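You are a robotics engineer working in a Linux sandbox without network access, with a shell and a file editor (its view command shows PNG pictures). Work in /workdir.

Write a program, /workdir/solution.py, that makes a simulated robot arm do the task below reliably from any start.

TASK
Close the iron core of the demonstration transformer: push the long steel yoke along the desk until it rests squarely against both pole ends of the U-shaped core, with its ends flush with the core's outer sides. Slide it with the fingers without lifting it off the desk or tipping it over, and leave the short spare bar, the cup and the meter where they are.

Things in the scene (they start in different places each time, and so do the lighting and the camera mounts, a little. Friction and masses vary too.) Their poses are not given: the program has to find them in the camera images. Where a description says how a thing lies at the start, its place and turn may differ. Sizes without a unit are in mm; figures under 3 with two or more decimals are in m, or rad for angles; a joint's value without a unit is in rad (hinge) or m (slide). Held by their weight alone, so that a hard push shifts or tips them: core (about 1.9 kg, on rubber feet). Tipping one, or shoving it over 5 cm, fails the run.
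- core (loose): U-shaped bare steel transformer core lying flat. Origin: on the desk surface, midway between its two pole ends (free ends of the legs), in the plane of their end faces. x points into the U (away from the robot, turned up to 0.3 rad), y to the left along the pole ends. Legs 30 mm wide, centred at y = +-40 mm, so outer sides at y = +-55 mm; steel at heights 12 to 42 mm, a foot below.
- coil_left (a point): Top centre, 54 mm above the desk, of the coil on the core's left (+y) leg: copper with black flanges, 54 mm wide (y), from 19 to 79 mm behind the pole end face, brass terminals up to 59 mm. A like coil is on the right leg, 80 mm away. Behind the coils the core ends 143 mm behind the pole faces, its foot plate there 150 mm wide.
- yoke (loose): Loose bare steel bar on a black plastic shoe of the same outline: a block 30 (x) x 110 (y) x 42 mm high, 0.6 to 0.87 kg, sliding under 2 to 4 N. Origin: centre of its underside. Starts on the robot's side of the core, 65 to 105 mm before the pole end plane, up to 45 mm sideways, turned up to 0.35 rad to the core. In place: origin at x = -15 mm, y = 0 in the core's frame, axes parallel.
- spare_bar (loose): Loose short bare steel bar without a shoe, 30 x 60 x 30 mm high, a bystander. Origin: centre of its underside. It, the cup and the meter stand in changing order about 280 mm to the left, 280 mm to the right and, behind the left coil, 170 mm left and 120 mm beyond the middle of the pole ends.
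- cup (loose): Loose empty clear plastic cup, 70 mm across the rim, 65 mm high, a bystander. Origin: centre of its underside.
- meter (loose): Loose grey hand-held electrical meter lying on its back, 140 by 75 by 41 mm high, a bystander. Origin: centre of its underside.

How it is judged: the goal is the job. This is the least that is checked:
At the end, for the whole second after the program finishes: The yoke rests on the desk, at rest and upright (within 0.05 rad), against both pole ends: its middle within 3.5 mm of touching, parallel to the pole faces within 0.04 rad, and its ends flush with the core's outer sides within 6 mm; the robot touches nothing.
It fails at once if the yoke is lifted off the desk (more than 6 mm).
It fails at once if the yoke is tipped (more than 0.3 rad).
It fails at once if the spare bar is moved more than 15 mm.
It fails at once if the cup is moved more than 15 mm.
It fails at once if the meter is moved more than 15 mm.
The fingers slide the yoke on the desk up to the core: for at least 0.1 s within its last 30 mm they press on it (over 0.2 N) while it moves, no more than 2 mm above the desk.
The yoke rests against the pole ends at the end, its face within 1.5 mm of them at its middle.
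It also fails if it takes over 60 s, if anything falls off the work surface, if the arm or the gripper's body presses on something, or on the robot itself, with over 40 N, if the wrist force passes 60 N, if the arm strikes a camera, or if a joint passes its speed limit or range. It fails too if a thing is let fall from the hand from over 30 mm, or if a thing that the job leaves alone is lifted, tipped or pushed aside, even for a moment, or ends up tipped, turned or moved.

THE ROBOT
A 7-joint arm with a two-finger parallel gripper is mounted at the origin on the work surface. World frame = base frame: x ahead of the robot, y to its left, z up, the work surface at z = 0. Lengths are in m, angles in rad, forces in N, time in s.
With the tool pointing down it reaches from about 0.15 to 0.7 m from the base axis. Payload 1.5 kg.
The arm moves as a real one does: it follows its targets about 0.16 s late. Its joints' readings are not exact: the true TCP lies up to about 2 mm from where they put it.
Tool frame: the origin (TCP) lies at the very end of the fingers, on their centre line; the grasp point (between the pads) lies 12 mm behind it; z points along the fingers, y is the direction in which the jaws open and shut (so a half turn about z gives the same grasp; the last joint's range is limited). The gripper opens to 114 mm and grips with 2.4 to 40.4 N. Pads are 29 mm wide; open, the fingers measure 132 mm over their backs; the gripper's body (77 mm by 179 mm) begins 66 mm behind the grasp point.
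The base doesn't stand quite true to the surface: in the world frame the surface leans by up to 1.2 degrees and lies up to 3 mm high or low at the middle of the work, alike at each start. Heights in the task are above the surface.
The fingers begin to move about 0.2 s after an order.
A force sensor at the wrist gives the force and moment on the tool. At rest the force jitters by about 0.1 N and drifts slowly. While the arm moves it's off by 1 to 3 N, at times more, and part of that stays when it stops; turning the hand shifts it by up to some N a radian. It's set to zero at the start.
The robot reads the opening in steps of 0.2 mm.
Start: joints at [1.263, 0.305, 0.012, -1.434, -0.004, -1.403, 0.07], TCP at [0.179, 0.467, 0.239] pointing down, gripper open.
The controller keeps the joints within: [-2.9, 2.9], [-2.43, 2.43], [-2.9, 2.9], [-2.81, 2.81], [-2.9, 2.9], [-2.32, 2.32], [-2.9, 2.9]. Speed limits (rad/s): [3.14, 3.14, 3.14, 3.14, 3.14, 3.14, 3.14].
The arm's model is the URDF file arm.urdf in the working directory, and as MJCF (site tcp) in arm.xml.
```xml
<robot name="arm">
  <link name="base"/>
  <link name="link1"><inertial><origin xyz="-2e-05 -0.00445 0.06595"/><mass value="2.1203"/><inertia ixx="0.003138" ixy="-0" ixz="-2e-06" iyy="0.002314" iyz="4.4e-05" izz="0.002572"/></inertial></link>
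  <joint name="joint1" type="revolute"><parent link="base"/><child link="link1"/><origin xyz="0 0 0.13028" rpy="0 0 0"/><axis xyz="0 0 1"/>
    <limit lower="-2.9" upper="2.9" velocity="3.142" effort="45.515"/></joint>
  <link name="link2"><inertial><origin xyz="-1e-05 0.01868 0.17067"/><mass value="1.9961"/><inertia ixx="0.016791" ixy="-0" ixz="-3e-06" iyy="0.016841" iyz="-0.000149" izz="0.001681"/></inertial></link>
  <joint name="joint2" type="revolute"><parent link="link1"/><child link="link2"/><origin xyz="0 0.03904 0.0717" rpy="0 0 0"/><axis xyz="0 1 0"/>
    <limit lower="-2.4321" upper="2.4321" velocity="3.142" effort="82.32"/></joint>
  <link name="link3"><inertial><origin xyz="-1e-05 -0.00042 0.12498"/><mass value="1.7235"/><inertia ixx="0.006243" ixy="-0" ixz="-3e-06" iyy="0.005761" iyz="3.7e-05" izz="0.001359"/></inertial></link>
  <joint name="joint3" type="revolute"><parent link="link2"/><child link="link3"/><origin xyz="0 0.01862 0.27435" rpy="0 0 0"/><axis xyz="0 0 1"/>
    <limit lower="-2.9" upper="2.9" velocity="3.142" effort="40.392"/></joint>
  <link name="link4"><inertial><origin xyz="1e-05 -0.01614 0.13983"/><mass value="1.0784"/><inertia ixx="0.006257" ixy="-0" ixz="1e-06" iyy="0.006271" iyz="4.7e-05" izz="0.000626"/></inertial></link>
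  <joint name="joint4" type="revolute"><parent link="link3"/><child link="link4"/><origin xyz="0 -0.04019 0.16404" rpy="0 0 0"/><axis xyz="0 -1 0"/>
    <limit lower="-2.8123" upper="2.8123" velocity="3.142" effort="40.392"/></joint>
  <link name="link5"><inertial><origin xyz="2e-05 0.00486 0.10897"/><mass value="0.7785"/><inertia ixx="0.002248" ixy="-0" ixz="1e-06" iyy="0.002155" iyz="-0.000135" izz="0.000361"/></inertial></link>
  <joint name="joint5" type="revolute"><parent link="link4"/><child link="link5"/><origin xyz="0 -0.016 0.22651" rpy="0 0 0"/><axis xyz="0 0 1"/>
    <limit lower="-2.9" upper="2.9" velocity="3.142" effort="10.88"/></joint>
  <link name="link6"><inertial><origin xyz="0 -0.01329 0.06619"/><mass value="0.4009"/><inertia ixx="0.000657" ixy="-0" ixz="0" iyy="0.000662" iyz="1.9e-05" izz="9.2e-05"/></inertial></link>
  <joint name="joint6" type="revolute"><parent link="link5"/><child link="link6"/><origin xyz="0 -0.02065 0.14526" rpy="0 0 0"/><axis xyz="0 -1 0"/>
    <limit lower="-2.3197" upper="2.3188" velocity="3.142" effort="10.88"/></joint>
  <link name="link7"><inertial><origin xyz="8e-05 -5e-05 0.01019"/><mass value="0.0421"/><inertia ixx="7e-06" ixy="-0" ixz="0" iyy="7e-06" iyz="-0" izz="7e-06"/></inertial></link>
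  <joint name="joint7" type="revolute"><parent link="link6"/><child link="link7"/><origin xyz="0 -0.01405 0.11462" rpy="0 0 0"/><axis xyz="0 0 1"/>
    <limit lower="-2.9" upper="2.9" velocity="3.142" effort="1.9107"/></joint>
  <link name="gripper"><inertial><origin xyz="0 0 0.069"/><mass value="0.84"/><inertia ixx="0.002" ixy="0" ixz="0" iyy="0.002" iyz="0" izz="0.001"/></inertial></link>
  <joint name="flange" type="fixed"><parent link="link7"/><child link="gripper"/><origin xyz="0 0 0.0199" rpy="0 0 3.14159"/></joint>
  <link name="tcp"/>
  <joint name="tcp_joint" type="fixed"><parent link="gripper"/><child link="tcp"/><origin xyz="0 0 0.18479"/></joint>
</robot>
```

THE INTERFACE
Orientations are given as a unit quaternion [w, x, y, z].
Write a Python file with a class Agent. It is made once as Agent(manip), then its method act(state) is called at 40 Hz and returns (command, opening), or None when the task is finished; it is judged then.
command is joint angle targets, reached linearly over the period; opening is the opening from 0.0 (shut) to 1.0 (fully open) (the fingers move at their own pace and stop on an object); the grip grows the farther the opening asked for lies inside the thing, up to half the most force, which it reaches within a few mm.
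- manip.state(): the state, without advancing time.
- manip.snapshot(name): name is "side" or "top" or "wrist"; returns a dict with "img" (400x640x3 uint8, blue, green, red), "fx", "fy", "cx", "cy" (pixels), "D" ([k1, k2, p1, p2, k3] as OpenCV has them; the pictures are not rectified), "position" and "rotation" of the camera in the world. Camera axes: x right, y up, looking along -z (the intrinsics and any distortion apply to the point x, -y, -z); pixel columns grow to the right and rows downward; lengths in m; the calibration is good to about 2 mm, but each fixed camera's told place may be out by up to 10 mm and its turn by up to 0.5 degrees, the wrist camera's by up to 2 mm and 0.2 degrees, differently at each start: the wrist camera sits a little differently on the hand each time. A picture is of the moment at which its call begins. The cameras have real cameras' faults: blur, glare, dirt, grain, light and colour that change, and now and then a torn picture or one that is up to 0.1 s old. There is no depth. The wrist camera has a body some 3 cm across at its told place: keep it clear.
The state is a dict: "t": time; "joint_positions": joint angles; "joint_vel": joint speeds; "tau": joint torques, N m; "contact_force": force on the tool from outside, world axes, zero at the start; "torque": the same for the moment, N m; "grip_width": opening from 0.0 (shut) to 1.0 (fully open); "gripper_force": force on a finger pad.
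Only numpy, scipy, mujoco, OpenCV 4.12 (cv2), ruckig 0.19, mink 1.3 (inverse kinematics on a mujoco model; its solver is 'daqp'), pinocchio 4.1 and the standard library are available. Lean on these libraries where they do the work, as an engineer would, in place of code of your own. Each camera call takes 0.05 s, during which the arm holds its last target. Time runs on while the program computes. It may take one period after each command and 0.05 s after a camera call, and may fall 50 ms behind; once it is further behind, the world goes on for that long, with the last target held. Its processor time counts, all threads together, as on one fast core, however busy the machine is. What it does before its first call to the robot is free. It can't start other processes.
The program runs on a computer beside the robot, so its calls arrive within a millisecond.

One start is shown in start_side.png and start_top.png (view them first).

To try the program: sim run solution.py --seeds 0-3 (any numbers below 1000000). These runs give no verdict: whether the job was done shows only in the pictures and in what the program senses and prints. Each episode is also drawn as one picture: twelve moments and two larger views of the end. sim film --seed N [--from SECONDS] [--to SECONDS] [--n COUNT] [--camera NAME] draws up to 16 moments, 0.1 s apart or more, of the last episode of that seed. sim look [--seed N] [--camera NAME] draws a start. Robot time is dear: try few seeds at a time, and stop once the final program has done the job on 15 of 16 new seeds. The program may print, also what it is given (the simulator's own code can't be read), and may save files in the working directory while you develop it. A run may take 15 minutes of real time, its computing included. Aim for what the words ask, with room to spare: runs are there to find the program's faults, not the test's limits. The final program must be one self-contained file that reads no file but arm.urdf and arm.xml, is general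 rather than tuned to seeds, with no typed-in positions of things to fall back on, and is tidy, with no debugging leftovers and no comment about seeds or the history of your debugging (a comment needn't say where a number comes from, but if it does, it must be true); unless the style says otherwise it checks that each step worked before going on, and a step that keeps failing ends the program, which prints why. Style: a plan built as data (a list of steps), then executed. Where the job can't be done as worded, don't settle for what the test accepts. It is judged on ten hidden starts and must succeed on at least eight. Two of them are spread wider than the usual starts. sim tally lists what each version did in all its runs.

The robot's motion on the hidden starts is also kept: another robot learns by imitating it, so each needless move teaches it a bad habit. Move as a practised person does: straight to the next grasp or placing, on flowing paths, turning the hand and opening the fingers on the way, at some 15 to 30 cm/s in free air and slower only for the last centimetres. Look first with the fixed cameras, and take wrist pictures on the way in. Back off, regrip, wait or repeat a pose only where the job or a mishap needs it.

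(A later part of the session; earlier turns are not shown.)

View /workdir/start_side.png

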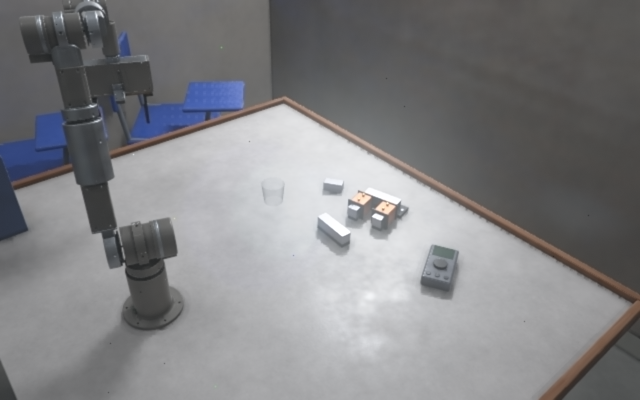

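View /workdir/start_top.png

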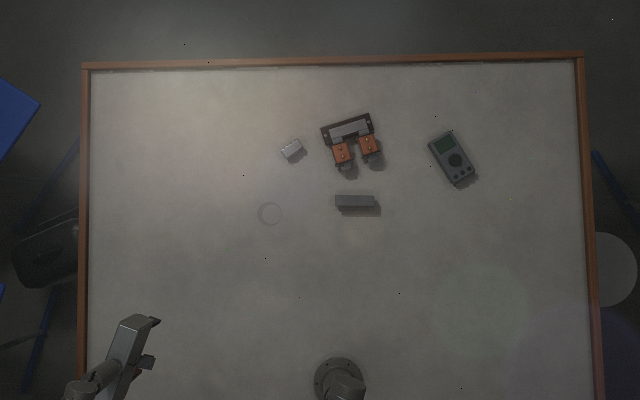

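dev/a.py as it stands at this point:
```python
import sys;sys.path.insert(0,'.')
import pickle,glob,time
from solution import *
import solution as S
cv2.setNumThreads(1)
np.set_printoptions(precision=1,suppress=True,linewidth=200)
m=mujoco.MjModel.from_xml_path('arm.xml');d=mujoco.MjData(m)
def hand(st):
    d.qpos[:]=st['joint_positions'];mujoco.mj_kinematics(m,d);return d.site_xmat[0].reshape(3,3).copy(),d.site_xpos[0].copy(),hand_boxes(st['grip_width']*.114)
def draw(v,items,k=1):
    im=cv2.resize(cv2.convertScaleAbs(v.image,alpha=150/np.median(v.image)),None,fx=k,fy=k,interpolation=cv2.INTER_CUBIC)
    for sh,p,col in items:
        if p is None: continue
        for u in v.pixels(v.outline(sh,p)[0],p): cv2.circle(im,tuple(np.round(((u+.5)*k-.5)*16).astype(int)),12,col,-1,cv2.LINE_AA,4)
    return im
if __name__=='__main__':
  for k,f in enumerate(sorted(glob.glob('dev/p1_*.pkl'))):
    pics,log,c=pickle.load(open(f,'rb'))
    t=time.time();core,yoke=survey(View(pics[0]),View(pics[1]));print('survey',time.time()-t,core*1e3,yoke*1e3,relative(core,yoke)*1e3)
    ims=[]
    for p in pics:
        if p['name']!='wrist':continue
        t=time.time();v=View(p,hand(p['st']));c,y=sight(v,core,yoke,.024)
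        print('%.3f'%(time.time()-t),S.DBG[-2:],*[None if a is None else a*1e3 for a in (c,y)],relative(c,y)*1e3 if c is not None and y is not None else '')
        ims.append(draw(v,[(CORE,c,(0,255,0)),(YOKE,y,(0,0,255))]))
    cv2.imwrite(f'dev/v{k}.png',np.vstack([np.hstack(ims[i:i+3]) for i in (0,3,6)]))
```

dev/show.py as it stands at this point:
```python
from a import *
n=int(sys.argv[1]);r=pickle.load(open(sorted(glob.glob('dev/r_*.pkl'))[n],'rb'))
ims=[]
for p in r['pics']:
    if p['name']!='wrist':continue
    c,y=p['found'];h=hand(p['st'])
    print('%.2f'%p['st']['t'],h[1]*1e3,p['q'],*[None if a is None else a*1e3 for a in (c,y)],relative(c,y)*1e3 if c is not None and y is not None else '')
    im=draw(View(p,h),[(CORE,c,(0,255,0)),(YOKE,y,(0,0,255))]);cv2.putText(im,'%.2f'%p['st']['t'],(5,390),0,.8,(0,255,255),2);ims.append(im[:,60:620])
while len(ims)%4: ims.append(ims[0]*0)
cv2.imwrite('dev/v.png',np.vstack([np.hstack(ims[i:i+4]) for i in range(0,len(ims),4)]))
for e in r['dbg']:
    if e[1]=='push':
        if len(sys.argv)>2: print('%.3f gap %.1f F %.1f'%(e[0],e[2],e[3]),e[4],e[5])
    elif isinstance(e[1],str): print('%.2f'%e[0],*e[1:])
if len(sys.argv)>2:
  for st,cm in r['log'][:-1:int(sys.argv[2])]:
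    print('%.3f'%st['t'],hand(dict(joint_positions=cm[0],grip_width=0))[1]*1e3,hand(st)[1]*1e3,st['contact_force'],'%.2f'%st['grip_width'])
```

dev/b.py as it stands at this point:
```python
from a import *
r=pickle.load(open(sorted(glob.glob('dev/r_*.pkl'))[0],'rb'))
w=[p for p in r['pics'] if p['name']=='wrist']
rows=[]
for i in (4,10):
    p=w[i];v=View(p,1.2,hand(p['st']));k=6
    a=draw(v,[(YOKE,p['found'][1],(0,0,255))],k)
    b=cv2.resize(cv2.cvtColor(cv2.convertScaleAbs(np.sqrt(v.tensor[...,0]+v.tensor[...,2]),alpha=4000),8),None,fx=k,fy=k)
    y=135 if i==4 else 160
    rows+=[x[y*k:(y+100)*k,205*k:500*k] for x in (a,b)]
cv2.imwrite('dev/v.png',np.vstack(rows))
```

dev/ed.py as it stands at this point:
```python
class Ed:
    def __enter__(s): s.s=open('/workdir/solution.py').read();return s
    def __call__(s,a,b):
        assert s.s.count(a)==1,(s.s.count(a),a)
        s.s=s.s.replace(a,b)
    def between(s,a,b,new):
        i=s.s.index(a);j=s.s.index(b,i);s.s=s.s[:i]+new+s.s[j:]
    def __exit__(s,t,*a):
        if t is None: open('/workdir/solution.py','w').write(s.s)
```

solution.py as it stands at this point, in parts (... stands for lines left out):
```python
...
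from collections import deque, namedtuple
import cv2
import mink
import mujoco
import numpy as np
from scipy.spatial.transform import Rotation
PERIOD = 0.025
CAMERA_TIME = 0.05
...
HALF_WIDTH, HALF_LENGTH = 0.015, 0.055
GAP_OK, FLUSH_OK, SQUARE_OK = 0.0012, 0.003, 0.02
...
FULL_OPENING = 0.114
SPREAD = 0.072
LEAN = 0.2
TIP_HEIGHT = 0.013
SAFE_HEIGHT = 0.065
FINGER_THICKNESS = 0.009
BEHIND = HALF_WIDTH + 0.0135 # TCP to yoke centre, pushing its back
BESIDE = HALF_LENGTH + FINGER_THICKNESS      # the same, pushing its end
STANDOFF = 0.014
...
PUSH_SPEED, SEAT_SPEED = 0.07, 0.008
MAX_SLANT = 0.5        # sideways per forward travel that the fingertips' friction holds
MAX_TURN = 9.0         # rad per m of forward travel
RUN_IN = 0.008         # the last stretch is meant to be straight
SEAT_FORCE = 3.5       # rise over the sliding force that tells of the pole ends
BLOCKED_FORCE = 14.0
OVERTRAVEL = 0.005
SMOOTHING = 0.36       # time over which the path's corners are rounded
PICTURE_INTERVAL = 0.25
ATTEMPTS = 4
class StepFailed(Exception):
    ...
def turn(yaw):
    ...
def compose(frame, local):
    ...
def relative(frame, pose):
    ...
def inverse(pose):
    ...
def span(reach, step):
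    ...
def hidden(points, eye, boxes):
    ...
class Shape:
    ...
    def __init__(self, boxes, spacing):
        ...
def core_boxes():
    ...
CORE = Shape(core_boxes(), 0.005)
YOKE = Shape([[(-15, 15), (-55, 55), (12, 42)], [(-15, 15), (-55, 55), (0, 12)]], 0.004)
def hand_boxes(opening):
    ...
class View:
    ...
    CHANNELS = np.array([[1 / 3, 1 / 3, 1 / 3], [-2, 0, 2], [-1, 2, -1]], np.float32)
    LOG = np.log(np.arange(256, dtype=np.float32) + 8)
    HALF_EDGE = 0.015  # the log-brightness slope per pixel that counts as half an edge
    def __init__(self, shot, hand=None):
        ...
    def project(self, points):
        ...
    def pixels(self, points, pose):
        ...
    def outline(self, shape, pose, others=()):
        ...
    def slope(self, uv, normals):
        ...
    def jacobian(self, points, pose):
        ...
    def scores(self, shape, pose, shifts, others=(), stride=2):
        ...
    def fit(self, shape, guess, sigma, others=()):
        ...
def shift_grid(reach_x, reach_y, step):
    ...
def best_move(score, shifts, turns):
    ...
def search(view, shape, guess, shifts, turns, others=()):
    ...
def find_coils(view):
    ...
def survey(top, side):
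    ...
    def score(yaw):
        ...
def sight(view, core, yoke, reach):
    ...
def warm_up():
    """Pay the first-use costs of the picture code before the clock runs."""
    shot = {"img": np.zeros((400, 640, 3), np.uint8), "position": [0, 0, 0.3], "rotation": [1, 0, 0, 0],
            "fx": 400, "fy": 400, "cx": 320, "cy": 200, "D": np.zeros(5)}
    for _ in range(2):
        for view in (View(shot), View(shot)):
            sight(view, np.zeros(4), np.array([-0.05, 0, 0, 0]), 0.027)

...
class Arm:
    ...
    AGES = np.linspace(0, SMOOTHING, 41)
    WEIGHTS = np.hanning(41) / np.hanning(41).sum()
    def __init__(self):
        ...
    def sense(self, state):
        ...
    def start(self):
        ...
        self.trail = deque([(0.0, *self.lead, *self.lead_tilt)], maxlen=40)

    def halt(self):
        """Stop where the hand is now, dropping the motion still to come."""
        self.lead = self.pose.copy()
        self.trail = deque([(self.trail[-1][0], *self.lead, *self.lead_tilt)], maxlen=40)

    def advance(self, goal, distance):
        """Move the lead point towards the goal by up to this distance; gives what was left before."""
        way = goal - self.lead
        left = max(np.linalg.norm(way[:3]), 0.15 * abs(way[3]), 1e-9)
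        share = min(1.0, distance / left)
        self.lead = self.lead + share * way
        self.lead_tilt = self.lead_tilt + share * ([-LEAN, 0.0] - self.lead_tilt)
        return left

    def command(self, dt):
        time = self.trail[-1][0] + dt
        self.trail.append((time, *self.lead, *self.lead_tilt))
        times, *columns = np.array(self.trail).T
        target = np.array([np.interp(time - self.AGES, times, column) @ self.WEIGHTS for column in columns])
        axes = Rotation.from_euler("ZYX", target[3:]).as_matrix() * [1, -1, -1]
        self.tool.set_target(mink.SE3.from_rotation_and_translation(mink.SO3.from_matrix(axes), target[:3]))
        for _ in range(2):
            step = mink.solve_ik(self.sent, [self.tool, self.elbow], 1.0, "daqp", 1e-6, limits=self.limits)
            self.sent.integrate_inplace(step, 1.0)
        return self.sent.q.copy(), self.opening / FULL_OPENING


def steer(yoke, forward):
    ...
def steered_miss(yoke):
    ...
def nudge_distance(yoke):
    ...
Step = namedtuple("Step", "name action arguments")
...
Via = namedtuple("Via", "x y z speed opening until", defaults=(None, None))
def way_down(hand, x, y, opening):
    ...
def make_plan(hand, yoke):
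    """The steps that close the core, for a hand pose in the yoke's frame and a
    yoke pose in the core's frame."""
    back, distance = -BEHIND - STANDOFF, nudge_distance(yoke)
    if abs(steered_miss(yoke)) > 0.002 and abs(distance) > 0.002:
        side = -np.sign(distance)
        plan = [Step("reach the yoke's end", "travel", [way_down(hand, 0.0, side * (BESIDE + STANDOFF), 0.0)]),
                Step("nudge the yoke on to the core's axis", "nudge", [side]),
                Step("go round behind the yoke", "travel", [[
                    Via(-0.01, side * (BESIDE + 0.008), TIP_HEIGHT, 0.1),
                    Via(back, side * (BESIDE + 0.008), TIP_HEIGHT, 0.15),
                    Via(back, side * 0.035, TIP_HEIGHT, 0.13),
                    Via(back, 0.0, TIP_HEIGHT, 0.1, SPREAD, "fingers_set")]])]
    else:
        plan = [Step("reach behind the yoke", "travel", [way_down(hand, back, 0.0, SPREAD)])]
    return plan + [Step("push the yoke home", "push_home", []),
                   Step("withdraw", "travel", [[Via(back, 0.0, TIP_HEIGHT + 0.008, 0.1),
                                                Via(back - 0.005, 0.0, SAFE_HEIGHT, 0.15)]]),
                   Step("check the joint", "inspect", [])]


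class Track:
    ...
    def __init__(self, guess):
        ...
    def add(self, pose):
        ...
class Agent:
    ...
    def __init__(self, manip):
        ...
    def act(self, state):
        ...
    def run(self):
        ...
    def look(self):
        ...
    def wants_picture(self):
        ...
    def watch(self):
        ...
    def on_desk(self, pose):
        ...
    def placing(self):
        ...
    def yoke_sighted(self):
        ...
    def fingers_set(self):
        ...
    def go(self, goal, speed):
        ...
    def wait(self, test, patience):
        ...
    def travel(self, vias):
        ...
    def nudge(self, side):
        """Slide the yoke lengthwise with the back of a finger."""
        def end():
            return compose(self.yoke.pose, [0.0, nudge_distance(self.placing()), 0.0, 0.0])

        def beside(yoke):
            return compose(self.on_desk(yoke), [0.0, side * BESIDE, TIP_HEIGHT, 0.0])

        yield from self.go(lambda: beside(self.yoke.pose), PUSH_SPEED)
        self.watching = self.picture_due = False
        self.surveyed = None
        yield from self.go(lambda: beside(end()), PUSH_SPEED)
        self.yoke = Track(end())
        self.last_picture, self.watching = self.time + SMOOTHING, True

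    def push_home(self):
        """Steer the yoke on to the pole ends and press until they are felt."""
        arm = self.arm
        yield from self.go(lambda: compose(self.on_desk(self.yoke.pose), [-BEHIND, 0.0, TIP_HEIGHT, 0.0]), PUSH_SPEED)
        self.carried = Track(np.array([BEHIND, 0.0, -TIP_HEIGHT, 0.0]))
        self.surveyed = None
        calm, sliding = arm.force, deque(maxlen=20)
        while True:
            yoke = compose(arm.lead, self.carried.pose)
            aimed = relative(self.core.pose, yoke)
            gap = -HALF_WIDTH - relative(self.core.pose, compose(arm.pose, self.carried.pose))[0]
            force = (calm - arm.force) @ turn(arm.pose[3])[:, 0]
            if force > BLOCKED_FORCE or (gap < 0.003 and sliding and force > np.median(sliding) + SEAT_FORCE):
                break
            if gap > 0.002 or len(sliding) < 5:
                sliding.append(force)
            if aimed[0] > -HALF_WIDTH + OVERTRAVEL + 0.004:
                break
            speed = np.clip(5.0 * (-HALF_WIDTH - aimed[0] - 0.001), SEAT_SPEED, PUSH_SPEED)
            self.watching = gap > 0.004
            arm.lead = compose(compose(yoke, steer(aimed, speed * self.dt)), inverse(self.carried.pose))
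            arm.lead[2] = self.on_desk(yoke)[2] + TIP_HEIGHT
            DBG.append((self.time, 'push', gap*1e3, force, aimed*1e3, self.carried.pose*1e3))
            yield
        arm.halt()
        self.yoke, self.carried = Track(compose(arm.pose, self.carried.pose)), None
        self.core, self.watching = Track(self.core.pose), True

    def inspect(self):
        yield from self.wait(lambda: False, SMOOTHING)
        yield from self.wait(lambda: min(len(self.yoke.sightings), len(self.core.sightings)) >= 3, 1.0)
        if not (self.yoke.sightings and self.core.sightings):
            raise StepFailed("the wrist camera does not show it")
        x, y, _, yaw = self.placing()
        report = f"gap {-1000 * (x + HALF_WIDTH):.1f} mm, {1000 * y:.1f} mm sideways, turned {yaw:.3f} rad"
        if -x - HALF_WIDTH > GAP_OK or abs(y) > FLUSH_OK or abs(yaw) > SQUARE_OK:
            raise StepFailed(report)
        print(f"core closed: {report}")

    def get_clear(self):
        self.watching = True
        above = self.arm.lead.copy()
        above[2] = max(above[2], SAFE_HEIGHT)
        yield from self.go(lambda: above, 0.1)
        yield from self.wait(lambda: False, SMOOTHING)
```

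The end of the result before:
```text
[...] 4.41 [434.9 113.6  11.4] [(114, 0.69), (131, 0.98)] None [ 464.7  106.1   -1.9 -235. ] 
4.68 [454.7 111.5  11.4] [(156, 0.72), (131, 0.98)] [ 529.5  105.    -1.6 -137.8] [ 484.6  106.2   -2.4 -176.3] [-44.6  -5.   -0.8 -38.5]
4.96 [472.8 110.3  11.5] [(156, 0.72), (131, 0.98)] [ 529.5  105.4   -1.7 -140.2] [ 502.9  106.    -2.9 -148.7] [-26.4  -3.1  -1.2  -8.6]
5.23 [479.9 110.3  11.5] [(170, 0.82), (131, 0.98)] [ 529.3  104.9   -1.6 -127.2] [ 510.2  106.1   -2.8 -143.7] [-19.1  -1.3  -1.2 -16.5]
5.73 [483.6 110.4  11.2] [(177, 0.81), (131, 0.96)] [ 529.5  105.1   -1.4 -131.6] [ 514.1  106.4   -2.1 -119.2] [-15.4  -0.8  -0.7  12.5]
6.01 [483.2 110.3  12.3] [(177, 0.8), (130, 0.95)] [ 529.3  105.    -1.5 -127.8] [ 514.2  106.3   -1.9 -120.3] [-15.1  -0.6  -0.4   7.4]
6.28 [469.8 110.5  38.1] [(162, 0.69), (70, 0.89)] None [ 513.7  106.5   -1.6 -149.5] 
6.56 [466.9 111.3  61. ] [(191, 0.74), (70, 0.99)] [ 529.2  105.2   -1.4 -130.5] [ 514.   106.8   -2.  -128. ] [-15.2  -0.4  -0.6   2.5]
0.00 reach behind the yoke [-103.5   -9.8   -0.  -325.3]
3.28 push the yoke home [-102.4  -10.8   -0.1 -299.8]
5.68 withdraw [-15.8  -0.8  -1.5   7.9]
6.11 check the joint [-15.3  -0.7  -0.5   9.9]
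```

```bash
cd /workdir; cat > dev/gaps.py <<'E'
from a import *
for n in sys.argv[1:]:
    r=pickle.load(open(sorted(glob.glob('dev/r_*.pkl'))[int(n)],'rb'))
    t=np.array([s['t'] for s,c in r['log']]);d=np.diff(t);print([('%.2f'%a,'%.3f'%b) for a,b in zip(t,d) if b>.03 and abs(b-.075)>.002])
E
python dev/gaps.py -3 -2 -1; python dev/show.py -3 2 | tail -32; cat > dev/b.py <<'E'
from a import *
rows=[]
for n in (-3,-1):
  r=pickle.load(open(sorted(glob.glob('dev/r_*.pkl'))[n],'rb'))
  w=[p for p in r['pics'] if p['name']=='wrist']
  for p in w[-3:]:
    v=View(p,hand(p['st']));k=3
    a=draw(v,[(YOKE,p['found'][1],(0,0,255)),(CORE,p['found'][0],(0,255,0))],k)
    rows+=[a[90*k:260*k,200*k:510*k]]
cv2.imwrite('dev/v.png',np.hstack([np.vstack(rows[:3]),np.vstack(rows[3:])]))
E
python dev/b.py
```

View /workdir/dev/v.png

View /workdir/pics/film_12_4.png

```text
[('0.00', '0.608')]
[('0.00', '0.550')]
[('0.00', '1.108')]
4.233 [561.8  36.8  13.5] [548.9  43.4  13.2] [ 0.3 -1.   1. ] 0.63
4.283 [564.6  36.   13.5] [551.7  42.1  13.1] [-0.8 -0.6  1.8] 0.63
4.333 [566.8  35.5  13.5] [555.1  41.   13.1] [-0.7 -1.   2. ] 0.63
4.383 [569.8  34.8  13.5] [558.8  39.8  13.2] [-0.  -0.8  0.9] 0.63
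4.483 [570.8  34.7  13.5] [564.5  37.6  13.2] [ 0.2 -1.3  0.3] 0.63
4.533 [571.5  34.6  13.5] [566.5  36.7  13.2] [-0.4 -1.3  0.8] 0.63
4.583 [572.1  34.5  13.5] [568.1  36.1  13.2] [-0.3 -1.4  1.2] 0.63
4.633 [572.8  34.4  13.6] [569.4  35.6  13.2] [-0.5 -1.2  0.9] 0.63
4.733 [573.4  34.3  13.6] [571.2  35.1  13.3] [-0.5 -1.1  0.7] 0.63
4.783 [573.8  34.3  13.6] [571.8  34.8  13.3] [-0.4 -1.4  0.7] 0.63
4.833 [574.2  34.2  13.6] [572.3  34.7  13.3] [-0.3 -1.2  0.3] 0.63
4.883 [574.6  34.2  13.7] [572.7  34.6  13.3] [-0.5 -1.   0.4] 0.63
4.933 [575.   34.1  13.7] [573.2  34.4  13.3] [-0.4 -1.3  0.4] 0.63
4.983 [575.4  34.1  13.7] [573.6  34.3  13.3] [-0.5 -1.4 -0.1] 0.63
5.033 [575.8  34.   13.7] [573.9  34.3  13.3] [-0.8 -1.1  0.5] 0.63
5.083 [576.2  34.   13.7] [573.9  34.2  13.3] [-1.6 -1.1  0.9] 0.63
5.133 [576.6  33.9  13.7] [574.1  34.2  13.3] [-2.1 -0.9  1.5] 0.63
5.183 [577.   33.9  13.7] [574.1  34.2  13.3] [-3.1 -0.7  2.2] 0.63
5.233 [574.1  34.2  13.3] [574.1  34.2  13.3] [-4.  -0.5  3. ] 0.63
5.283 [573.5  34.3  13.6] [574.2  34.2  13.2] [-5.1 -0.4  4.3] 0.63
5.383 [572.1  34.5  14.5] [574.2  34.2  13.2] [-5.1 -0.4  4.1] 0.63
5.433 [569.6  34.8  16.2] [574.2  34.2  13.2] [-5.2 -0.3  5.1] 0.63
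5.483 [566.4  35.2  19. ] [574.1  34.2  13.1] [-3.8 -0.5  4.7] 0.63
5.533 [562.   35.8  25.5] [574.   34.2  13.3] [-0.3 -0.8 -0.4] 0.63
5.633 [559.5  36.   34.8] [570.2  32.6  17.9] [ 1.2 -1.2  0.6] 0.63
5.683 [558.4  36.1  42. ] [567.5  31.   21.4] [ 1.6 -2.7  0.1] 0.63
5.733 [557.5  36.2  49.3] [564.3  31.2  26.1] [ 0.3 -2.   0.1] 0.63
5.783 [556.7  36.3  55.9] [562.5  32.2  32.4] [ 0.1 -1.9  0.3] 0.63
5.833 [555.6  36.3  64.3] [560.6  32.7  39.1] [ 1.2 -1.9  0.5] 0.63
5.933 [555.4  36.3  65.7] [556.1  33.7  51.4] [ 0.5 -1.6  1. ] 0.63
5.983 [555.3  36.3  66. ] [555.8  34.2  56.6] [ 0.9 -1.3  0.7] 0.63
6.033 [555.3  36.3  66. ] [555.4  34.6  60.6] [ 1.  -1.5  0.8] 0.63
```

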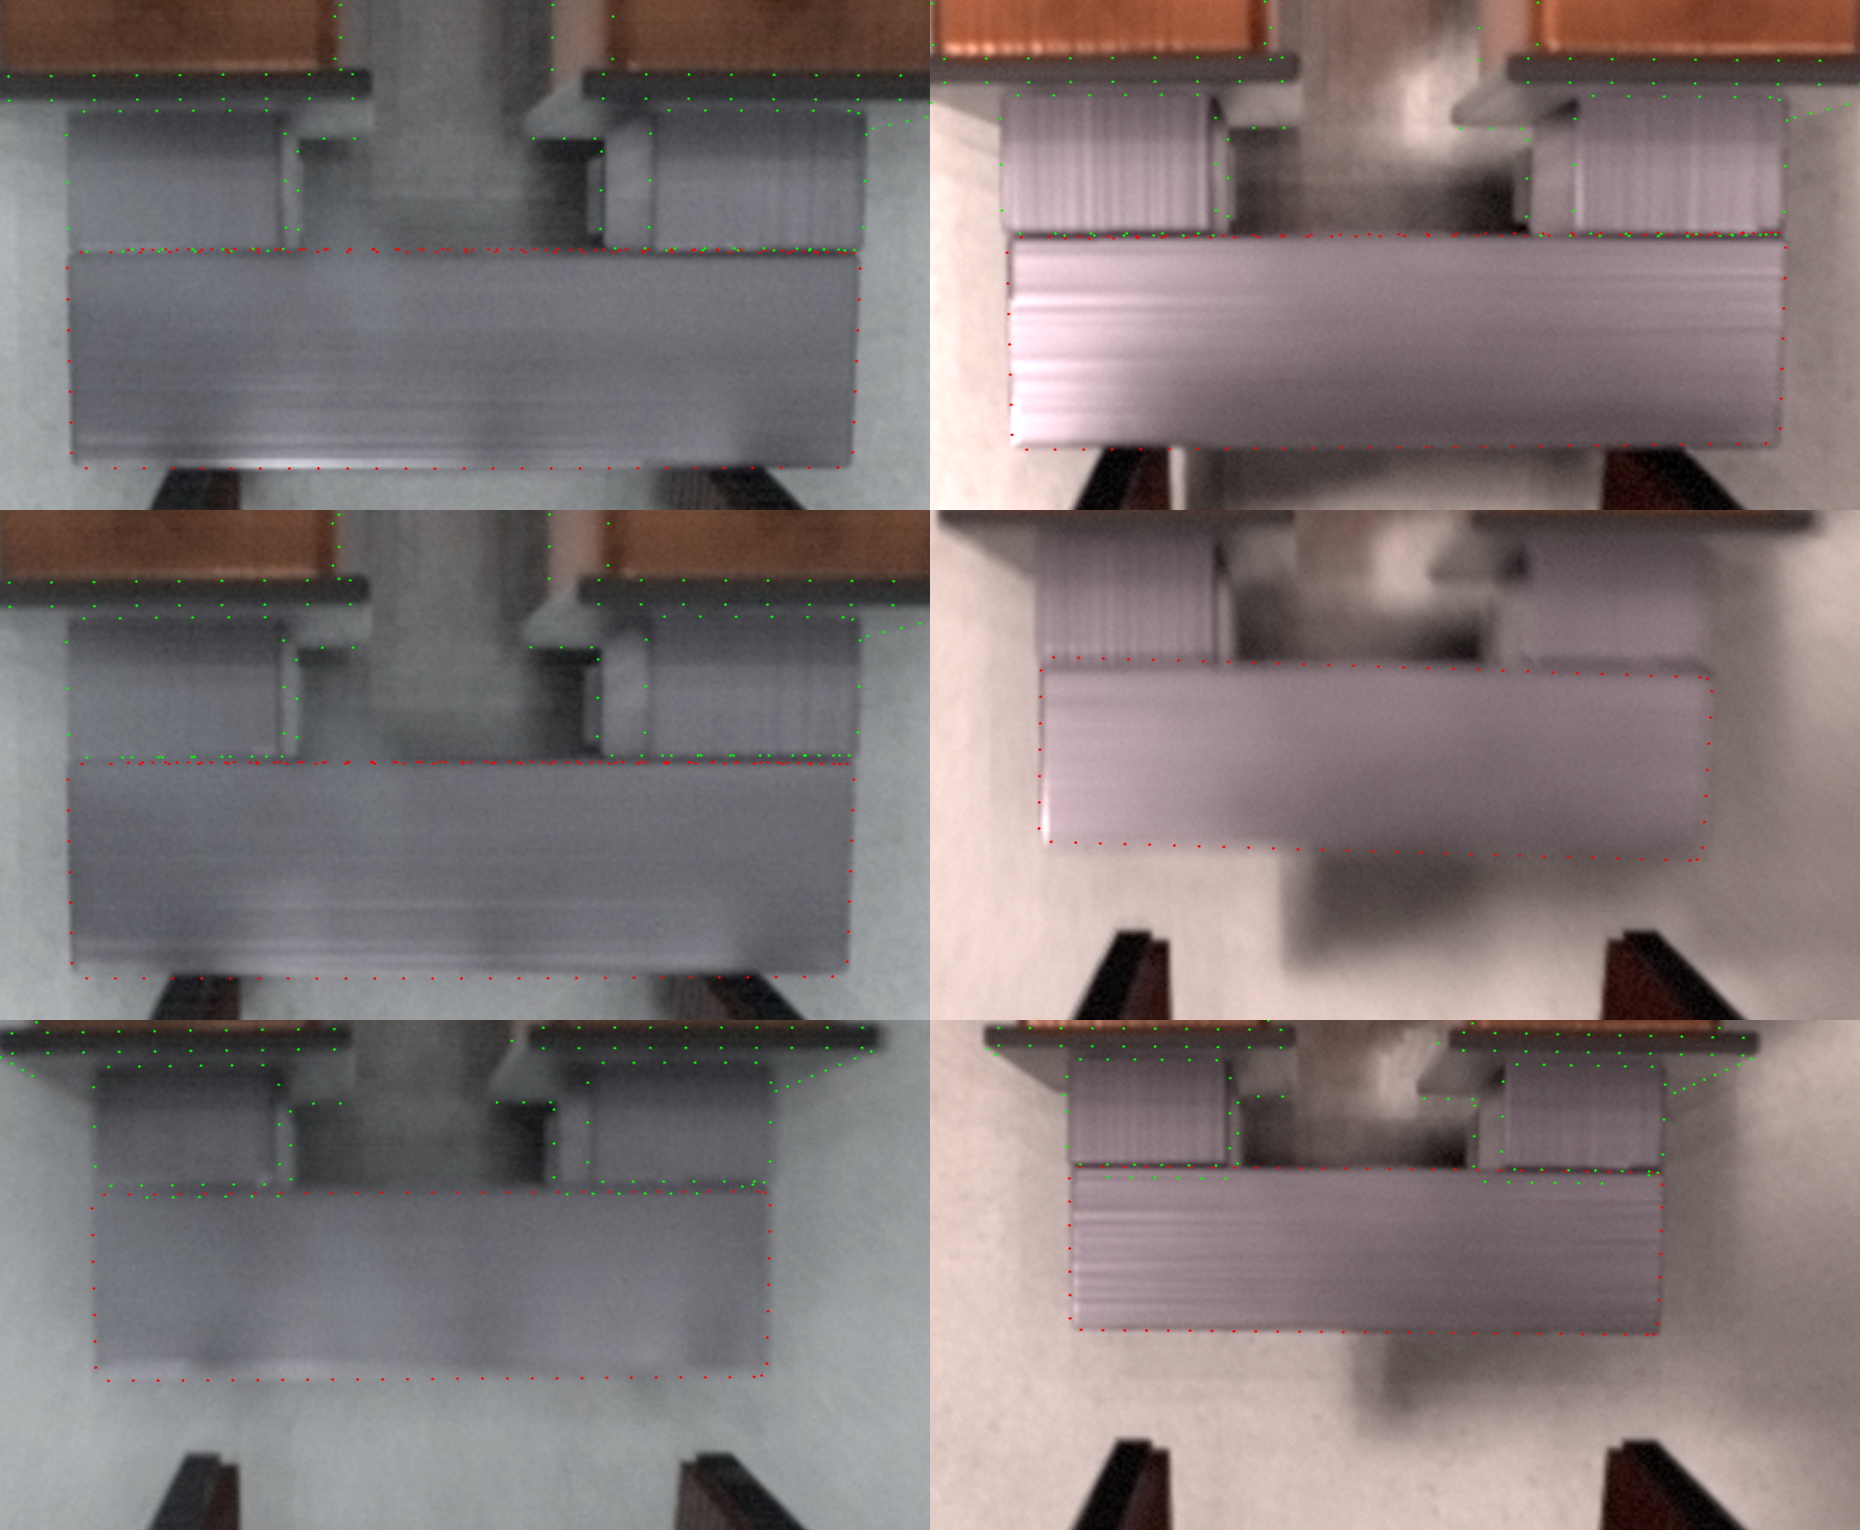

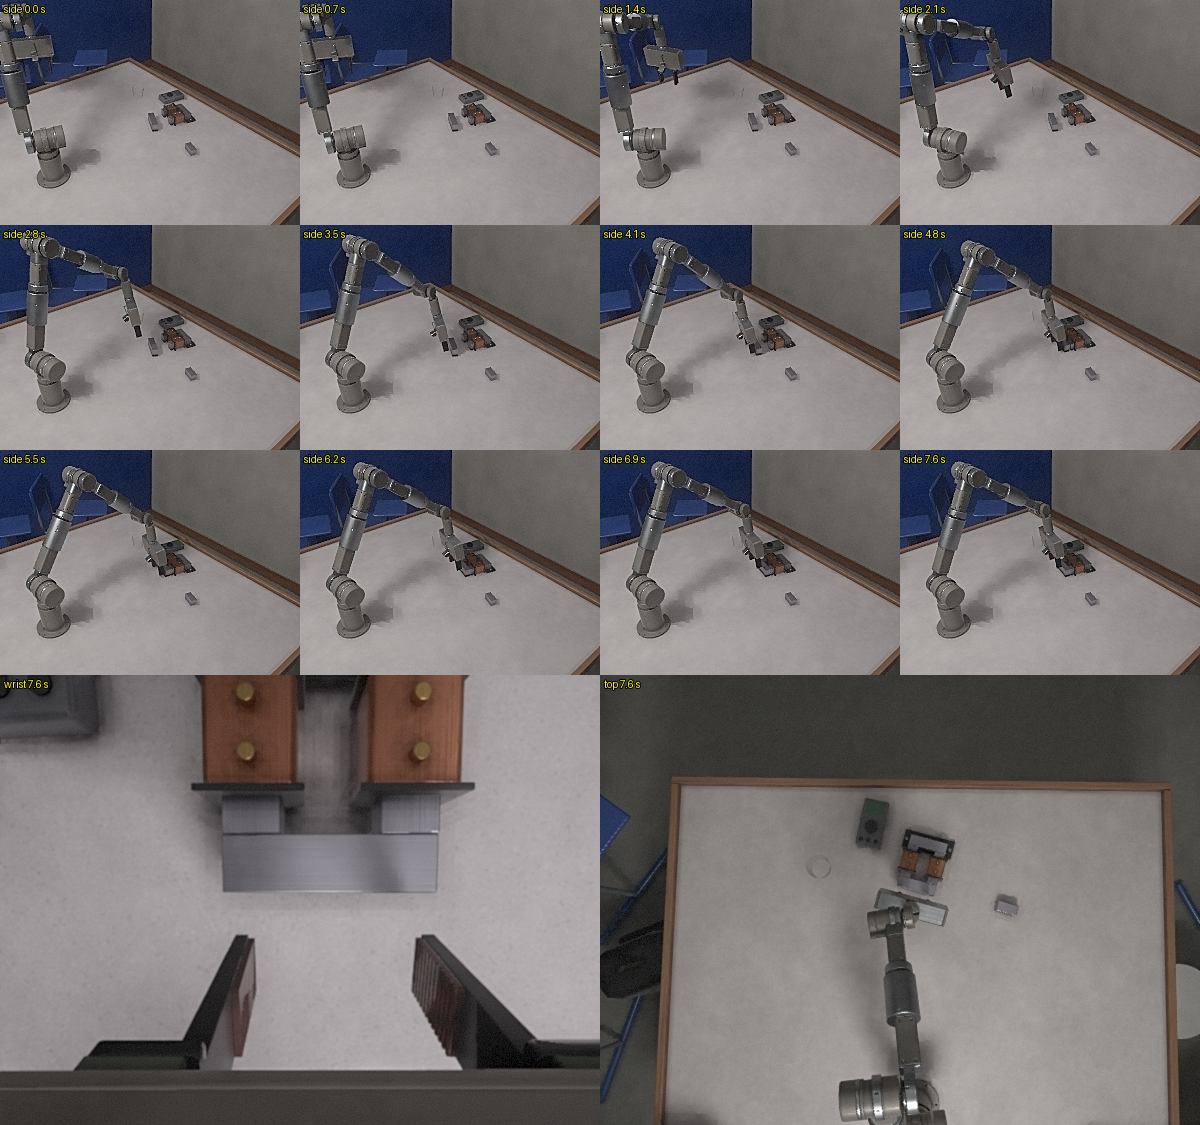

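```bash
cd /workdir/dev; python - <<'E'
from ed import Ed
with Ed() as r:
    r("""Via(back, 0.0, TIP_HEIGHT + 0.008, 0.1),
                                                Via(back - 0.005, 0.0,""","""Via(back - 0.004, 0.0, TIP_HEIGHT, 0.1),
                                                Via(back - 0.01, 0.0,""")
    r("        self.core, self.watching = Track(self.core.pose), True\n","        self.watching = self.picture_due = False\n")
    r.between("    def inspect(self):","    def get_clear",'''    def inspect(self):
        """Measure the joint once the hand is still; look twice more before calling it bad."""
        yield from self.wait(self.arm.arrived, 1.0)
        self.core, self.yoke = Track(self.core.pose), Track(self.yoke.pose)
        report = "the wrist camera does not show it"
        for _ in range(3):
            self.watch()
            if self.yoke.sightings and self.core.sightings:
                x, y, _, yaw = self.placing()
                gap = -x - HALF_WIDTH
                report = f"gap {1000 * gap:.1f} mm, {1000 * y:.1f} mm sideways, turned {yaw:.3f} rad"
                if abs(gap) <= GAP_OK and abs(y) <= FLUSH_OK and abs(yaw) <= SQUARE_OK:
                    print(f"core closed: {report}")
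                    return
            yield
        raise StepFailed(report)

''')
    r("yield from self.wait(lambda: False, SMOOTHING)","yield from self.wait(self.arm.arrived, 1.0)")
    r("    def advance(self","""    def arrived(self):
        return np.linalg.norm(self.pose[:3] - self.lead[:3]) < 0.002

    def advance(self""")
    r("    for _ in range(2):\n        for view in","    for _ in range(2):\n        np.ones(3_900_000)  # has the allocator keep memory at hand for the pictures\n        for view in")
E
cd ..; cat solution.py > dev/s.py; cat >> dev/s.py <<'E'
import pickle,time
class Agent(Agent):
    def act(s,st):
        d={n:s.manip.snapshot(n) for n in ("top","side")}
        t=time.process_time();c,y=survey(View(d['top']),View(d['side']));t=time.process_time()-t
        p=relative(c,y);print('%.2f'%t,c.round(3),p.round(3),'miss %.1f'%(1e3*steered_miss(p)))
        pickle.dump(d,open('dev/s_%d.pkl'%(time.time()*1000),'wb'))
E
sim run dev/s.py --seeds 7-22 | grep -v -e peaks -e printed -e drawn
cat > dev/sv.py <<'E'
from a import *
ims=[]
for f in sorted(glob.glob('dev/s_*.pkl')):
    d=pickle.load(open(f,'rb'));rec=[]
    of=View.fit
    def fit(s,sh,*a,**k):
        r=of(s,sh,*a,**k);rec.append(r);return r
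    View.fit=fit
    vs=View(d['top']),View(d['side']);c,y=survey(*vs);View.fit=of
    print(['%.2f'%r[2] for r in rec],(rec[0][0]-rec[1][0])*1e3,(relative(rec[0][0],rec[2][0])-relative(rec[1][0],rec[3][0]))*1e3)
    for i,v in enumerate(vs):
        im=draw(v,[(CORE,rec[i][0],(0,255,0)),(YOKE,rec[i+2][0],(0,0,255))],2);u=(v.project(c[:3]+[0,0,.02])*2).astype(int)
        ims.append(im[u[1]-125:u[1]+125,u[0]-125:u[0]+125])
cv2.imwrite('dev/v.png',np.vstack([np.hstack(ims[i:i+8]) for i in range(0,len(ims),8)]))
E
python dev/sv.py
```

View /workdir/dev/v.png

```text
seed 7: ran (1.74 s, 0.34 s of it while the program computed)
    0.63 [ 0.51  -0.028 -0.    -0.162] [-0.093  0.033 -0.     0.214] miss 1.8
seed 8: ran (1.52 s, 0.12 s of it while the program computed)
    0.34 [ 0.552 -0.03  -0.     0.176] [-0.07  -0.009  0.    -0.103] miss -0.2
seed 9: ran (1.72 s, 0.32 s of it while the program computed)
    0.88 [ 0.533 -0.068 -0.     0.172] [-0.074  0.038 -0.     0.293] miss 16.7
seed 10: ran (2.05 s, 0.65 s of it while the program computed)
    0.80 [ 0.585 -0.023 -0.    -0.212] [-0.085 -0.032  0.     0.236] miss -0.4
seed 11: ran (1.55 s, 0.15 s of it while the program computed)
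    0.23 [ 0.559  0.027 -0.    -0.272] [-0.101  0.038  0.    -0.28 ] miss 0.4
seed 12: ran (1.65 s, 0.25 s of it while the program computed)
    0.38 [ 0.528  0.167 -0.    -0.192] [-0.088 -0.025  0.    -0.286] miss -0.4
seed 13: ran (1.4 s)
    0.21 [ 0.641  0.129 -0.    -0.146] [-0.102  0.04   0.    -0.329] miss 0.5
seed 14: ran (1.46 s, 0.06 s of it while the program computed)
    0.21 [ 0.608  0.016 -0.     0.229] [-0.078  0.004 -0.     0.182] miss 0.1
seed 15: ran (1.63 s, 0.23 s of it while the program computed)
    0.32 [ 0.586  0.085 -0.    -0.267] [-0.083 -0.037  0.    -0.118] miss -7.4
seed 16: ran (1.95 s, 0.55 s of it while the program computed)
    0.55 [ 0.598 -0.104 -0.    -0.082] [-0.081 -0.044  0.     0.257] miss -4.8
seed 17: ran (1.47 s, 0.07 s of it while the program computed)
    0.20 [ 0.554 -0.096 -0.    -0.075] [-0.097 -0.009 -0.     0.067] miss -0.1
seed 18: ran (1.51 s, 0.11 s of it while the program computed)
    0.23 [ 0.494  0.156 -0.    -0.249] [-0.067  0.006 -0.     0.044] miss 0.1
seed 19: ran (1.54 s, 0.14 s of it while the program computed)
    0.20 [ 0.606  0.16  -0.    -0.262] [-0.092  0.018  0.     0.025] miss 0.2
seed 20: ran (1.48 s, 0.08 s of it while the program computed)
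    0.16 [ 0.513  0.033 -0.     0.021] [-0.088 -0.039  0.     0.334] miss -0.4
seed 21: ran (1.52 s, 0.12 s of it while the program computed)
    0.21 [ 0.507 -0.036 -0.    -0.254] [-0.079  0.042 -0.    -0.264] miss 4.0
seed 22: ran (1.46 s, 0.06 s of it while the program computed)
    0.20 [ 0.609 -0.019 -0.     0.093] [-0.087  0.045 -0.     0.233] miss 16.6
16 run
['0.75', '0.69', '0.97', '0.72'] [ -0.7 -12.7   0.  -11.5] [-0.  -0.3 -0.  -4.4]
['0.68', '0.60', '0.97', '0.86'] [  6.2 -12.4   0.   -4.4] [  1.    0.7   0.  -17.3]
['0.74', '0.73', '0.96', '0.78'] [ 24.6  -2.5   0.  -15.8] [-0.7  1.8  0.  -6.8]
['0.73', '0.73', '0.94', '0.79'] [  7.1  12.9   0.  -11.5] [-3.  -2.7 -0.  -2.5]
['0.66', '0.64', '0.93', '0.84'] [-19.4 -11.6   0.   -1. ] [ 1.1 -0.4 -0.  15. ]
['0.71', '0.65', '0.96', '0.81'] [17.9  1.2  0.  -9.4] [ 0.  -3.3 -0.  30.2]
['0.68', '0.65', '0.93', '0.86'] [21.7 11.9  0.  -4.9] [ 0.1  1.6 -0.  -3.4]
['0.67', '0.75', '0.93', '0.67'] [ 6.1 10.2  0.  -7. ] [ -0.    0.2   0.  -12.8]
['0.69', '0.68', '0.89', '0.83'] [-15.6 -11.9   0.   -9.1] [ 1.4 -1.7 -0.  -3.7]
['0.69', '0.58', '0.81', '0.52'] [  9.2   9.6   0.  -13. ] [ 2.1  1.  -0.  26.1]
['0.72', '0.64', '0.43', '0.72'] [ -8.3   8.8   0.  -13.3] [-0.8  0.8  0.   4.9]
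['0.82', '0.66', '0.97', '0.75'] [  0.1 -11.4  -0.   -1.6] [ 1.  -0.4  0.  -9.4]
['0.72', '0.65', '0.96', '0.67'] [3.8 4.7 0.  3.4] [ 2.9 -2.5 -0.  -3. ]
['0.74', '0.70', '0.96', '0.84'] [ 1.7 -2.2  0.  -7.5] [ -3.2  -2.2  -0.  -14.9]
['0.72', '0.67', '0.98', '0.64'] [23.9 21.1  0.   1.2] [-0.1  2.1  0.  -4.4]
['0.65', '0.67', '0.96', '0.84'] [-0.3 -6.6  0.  -9.1] [ 0.7  0.4  0.  -4.7]
```

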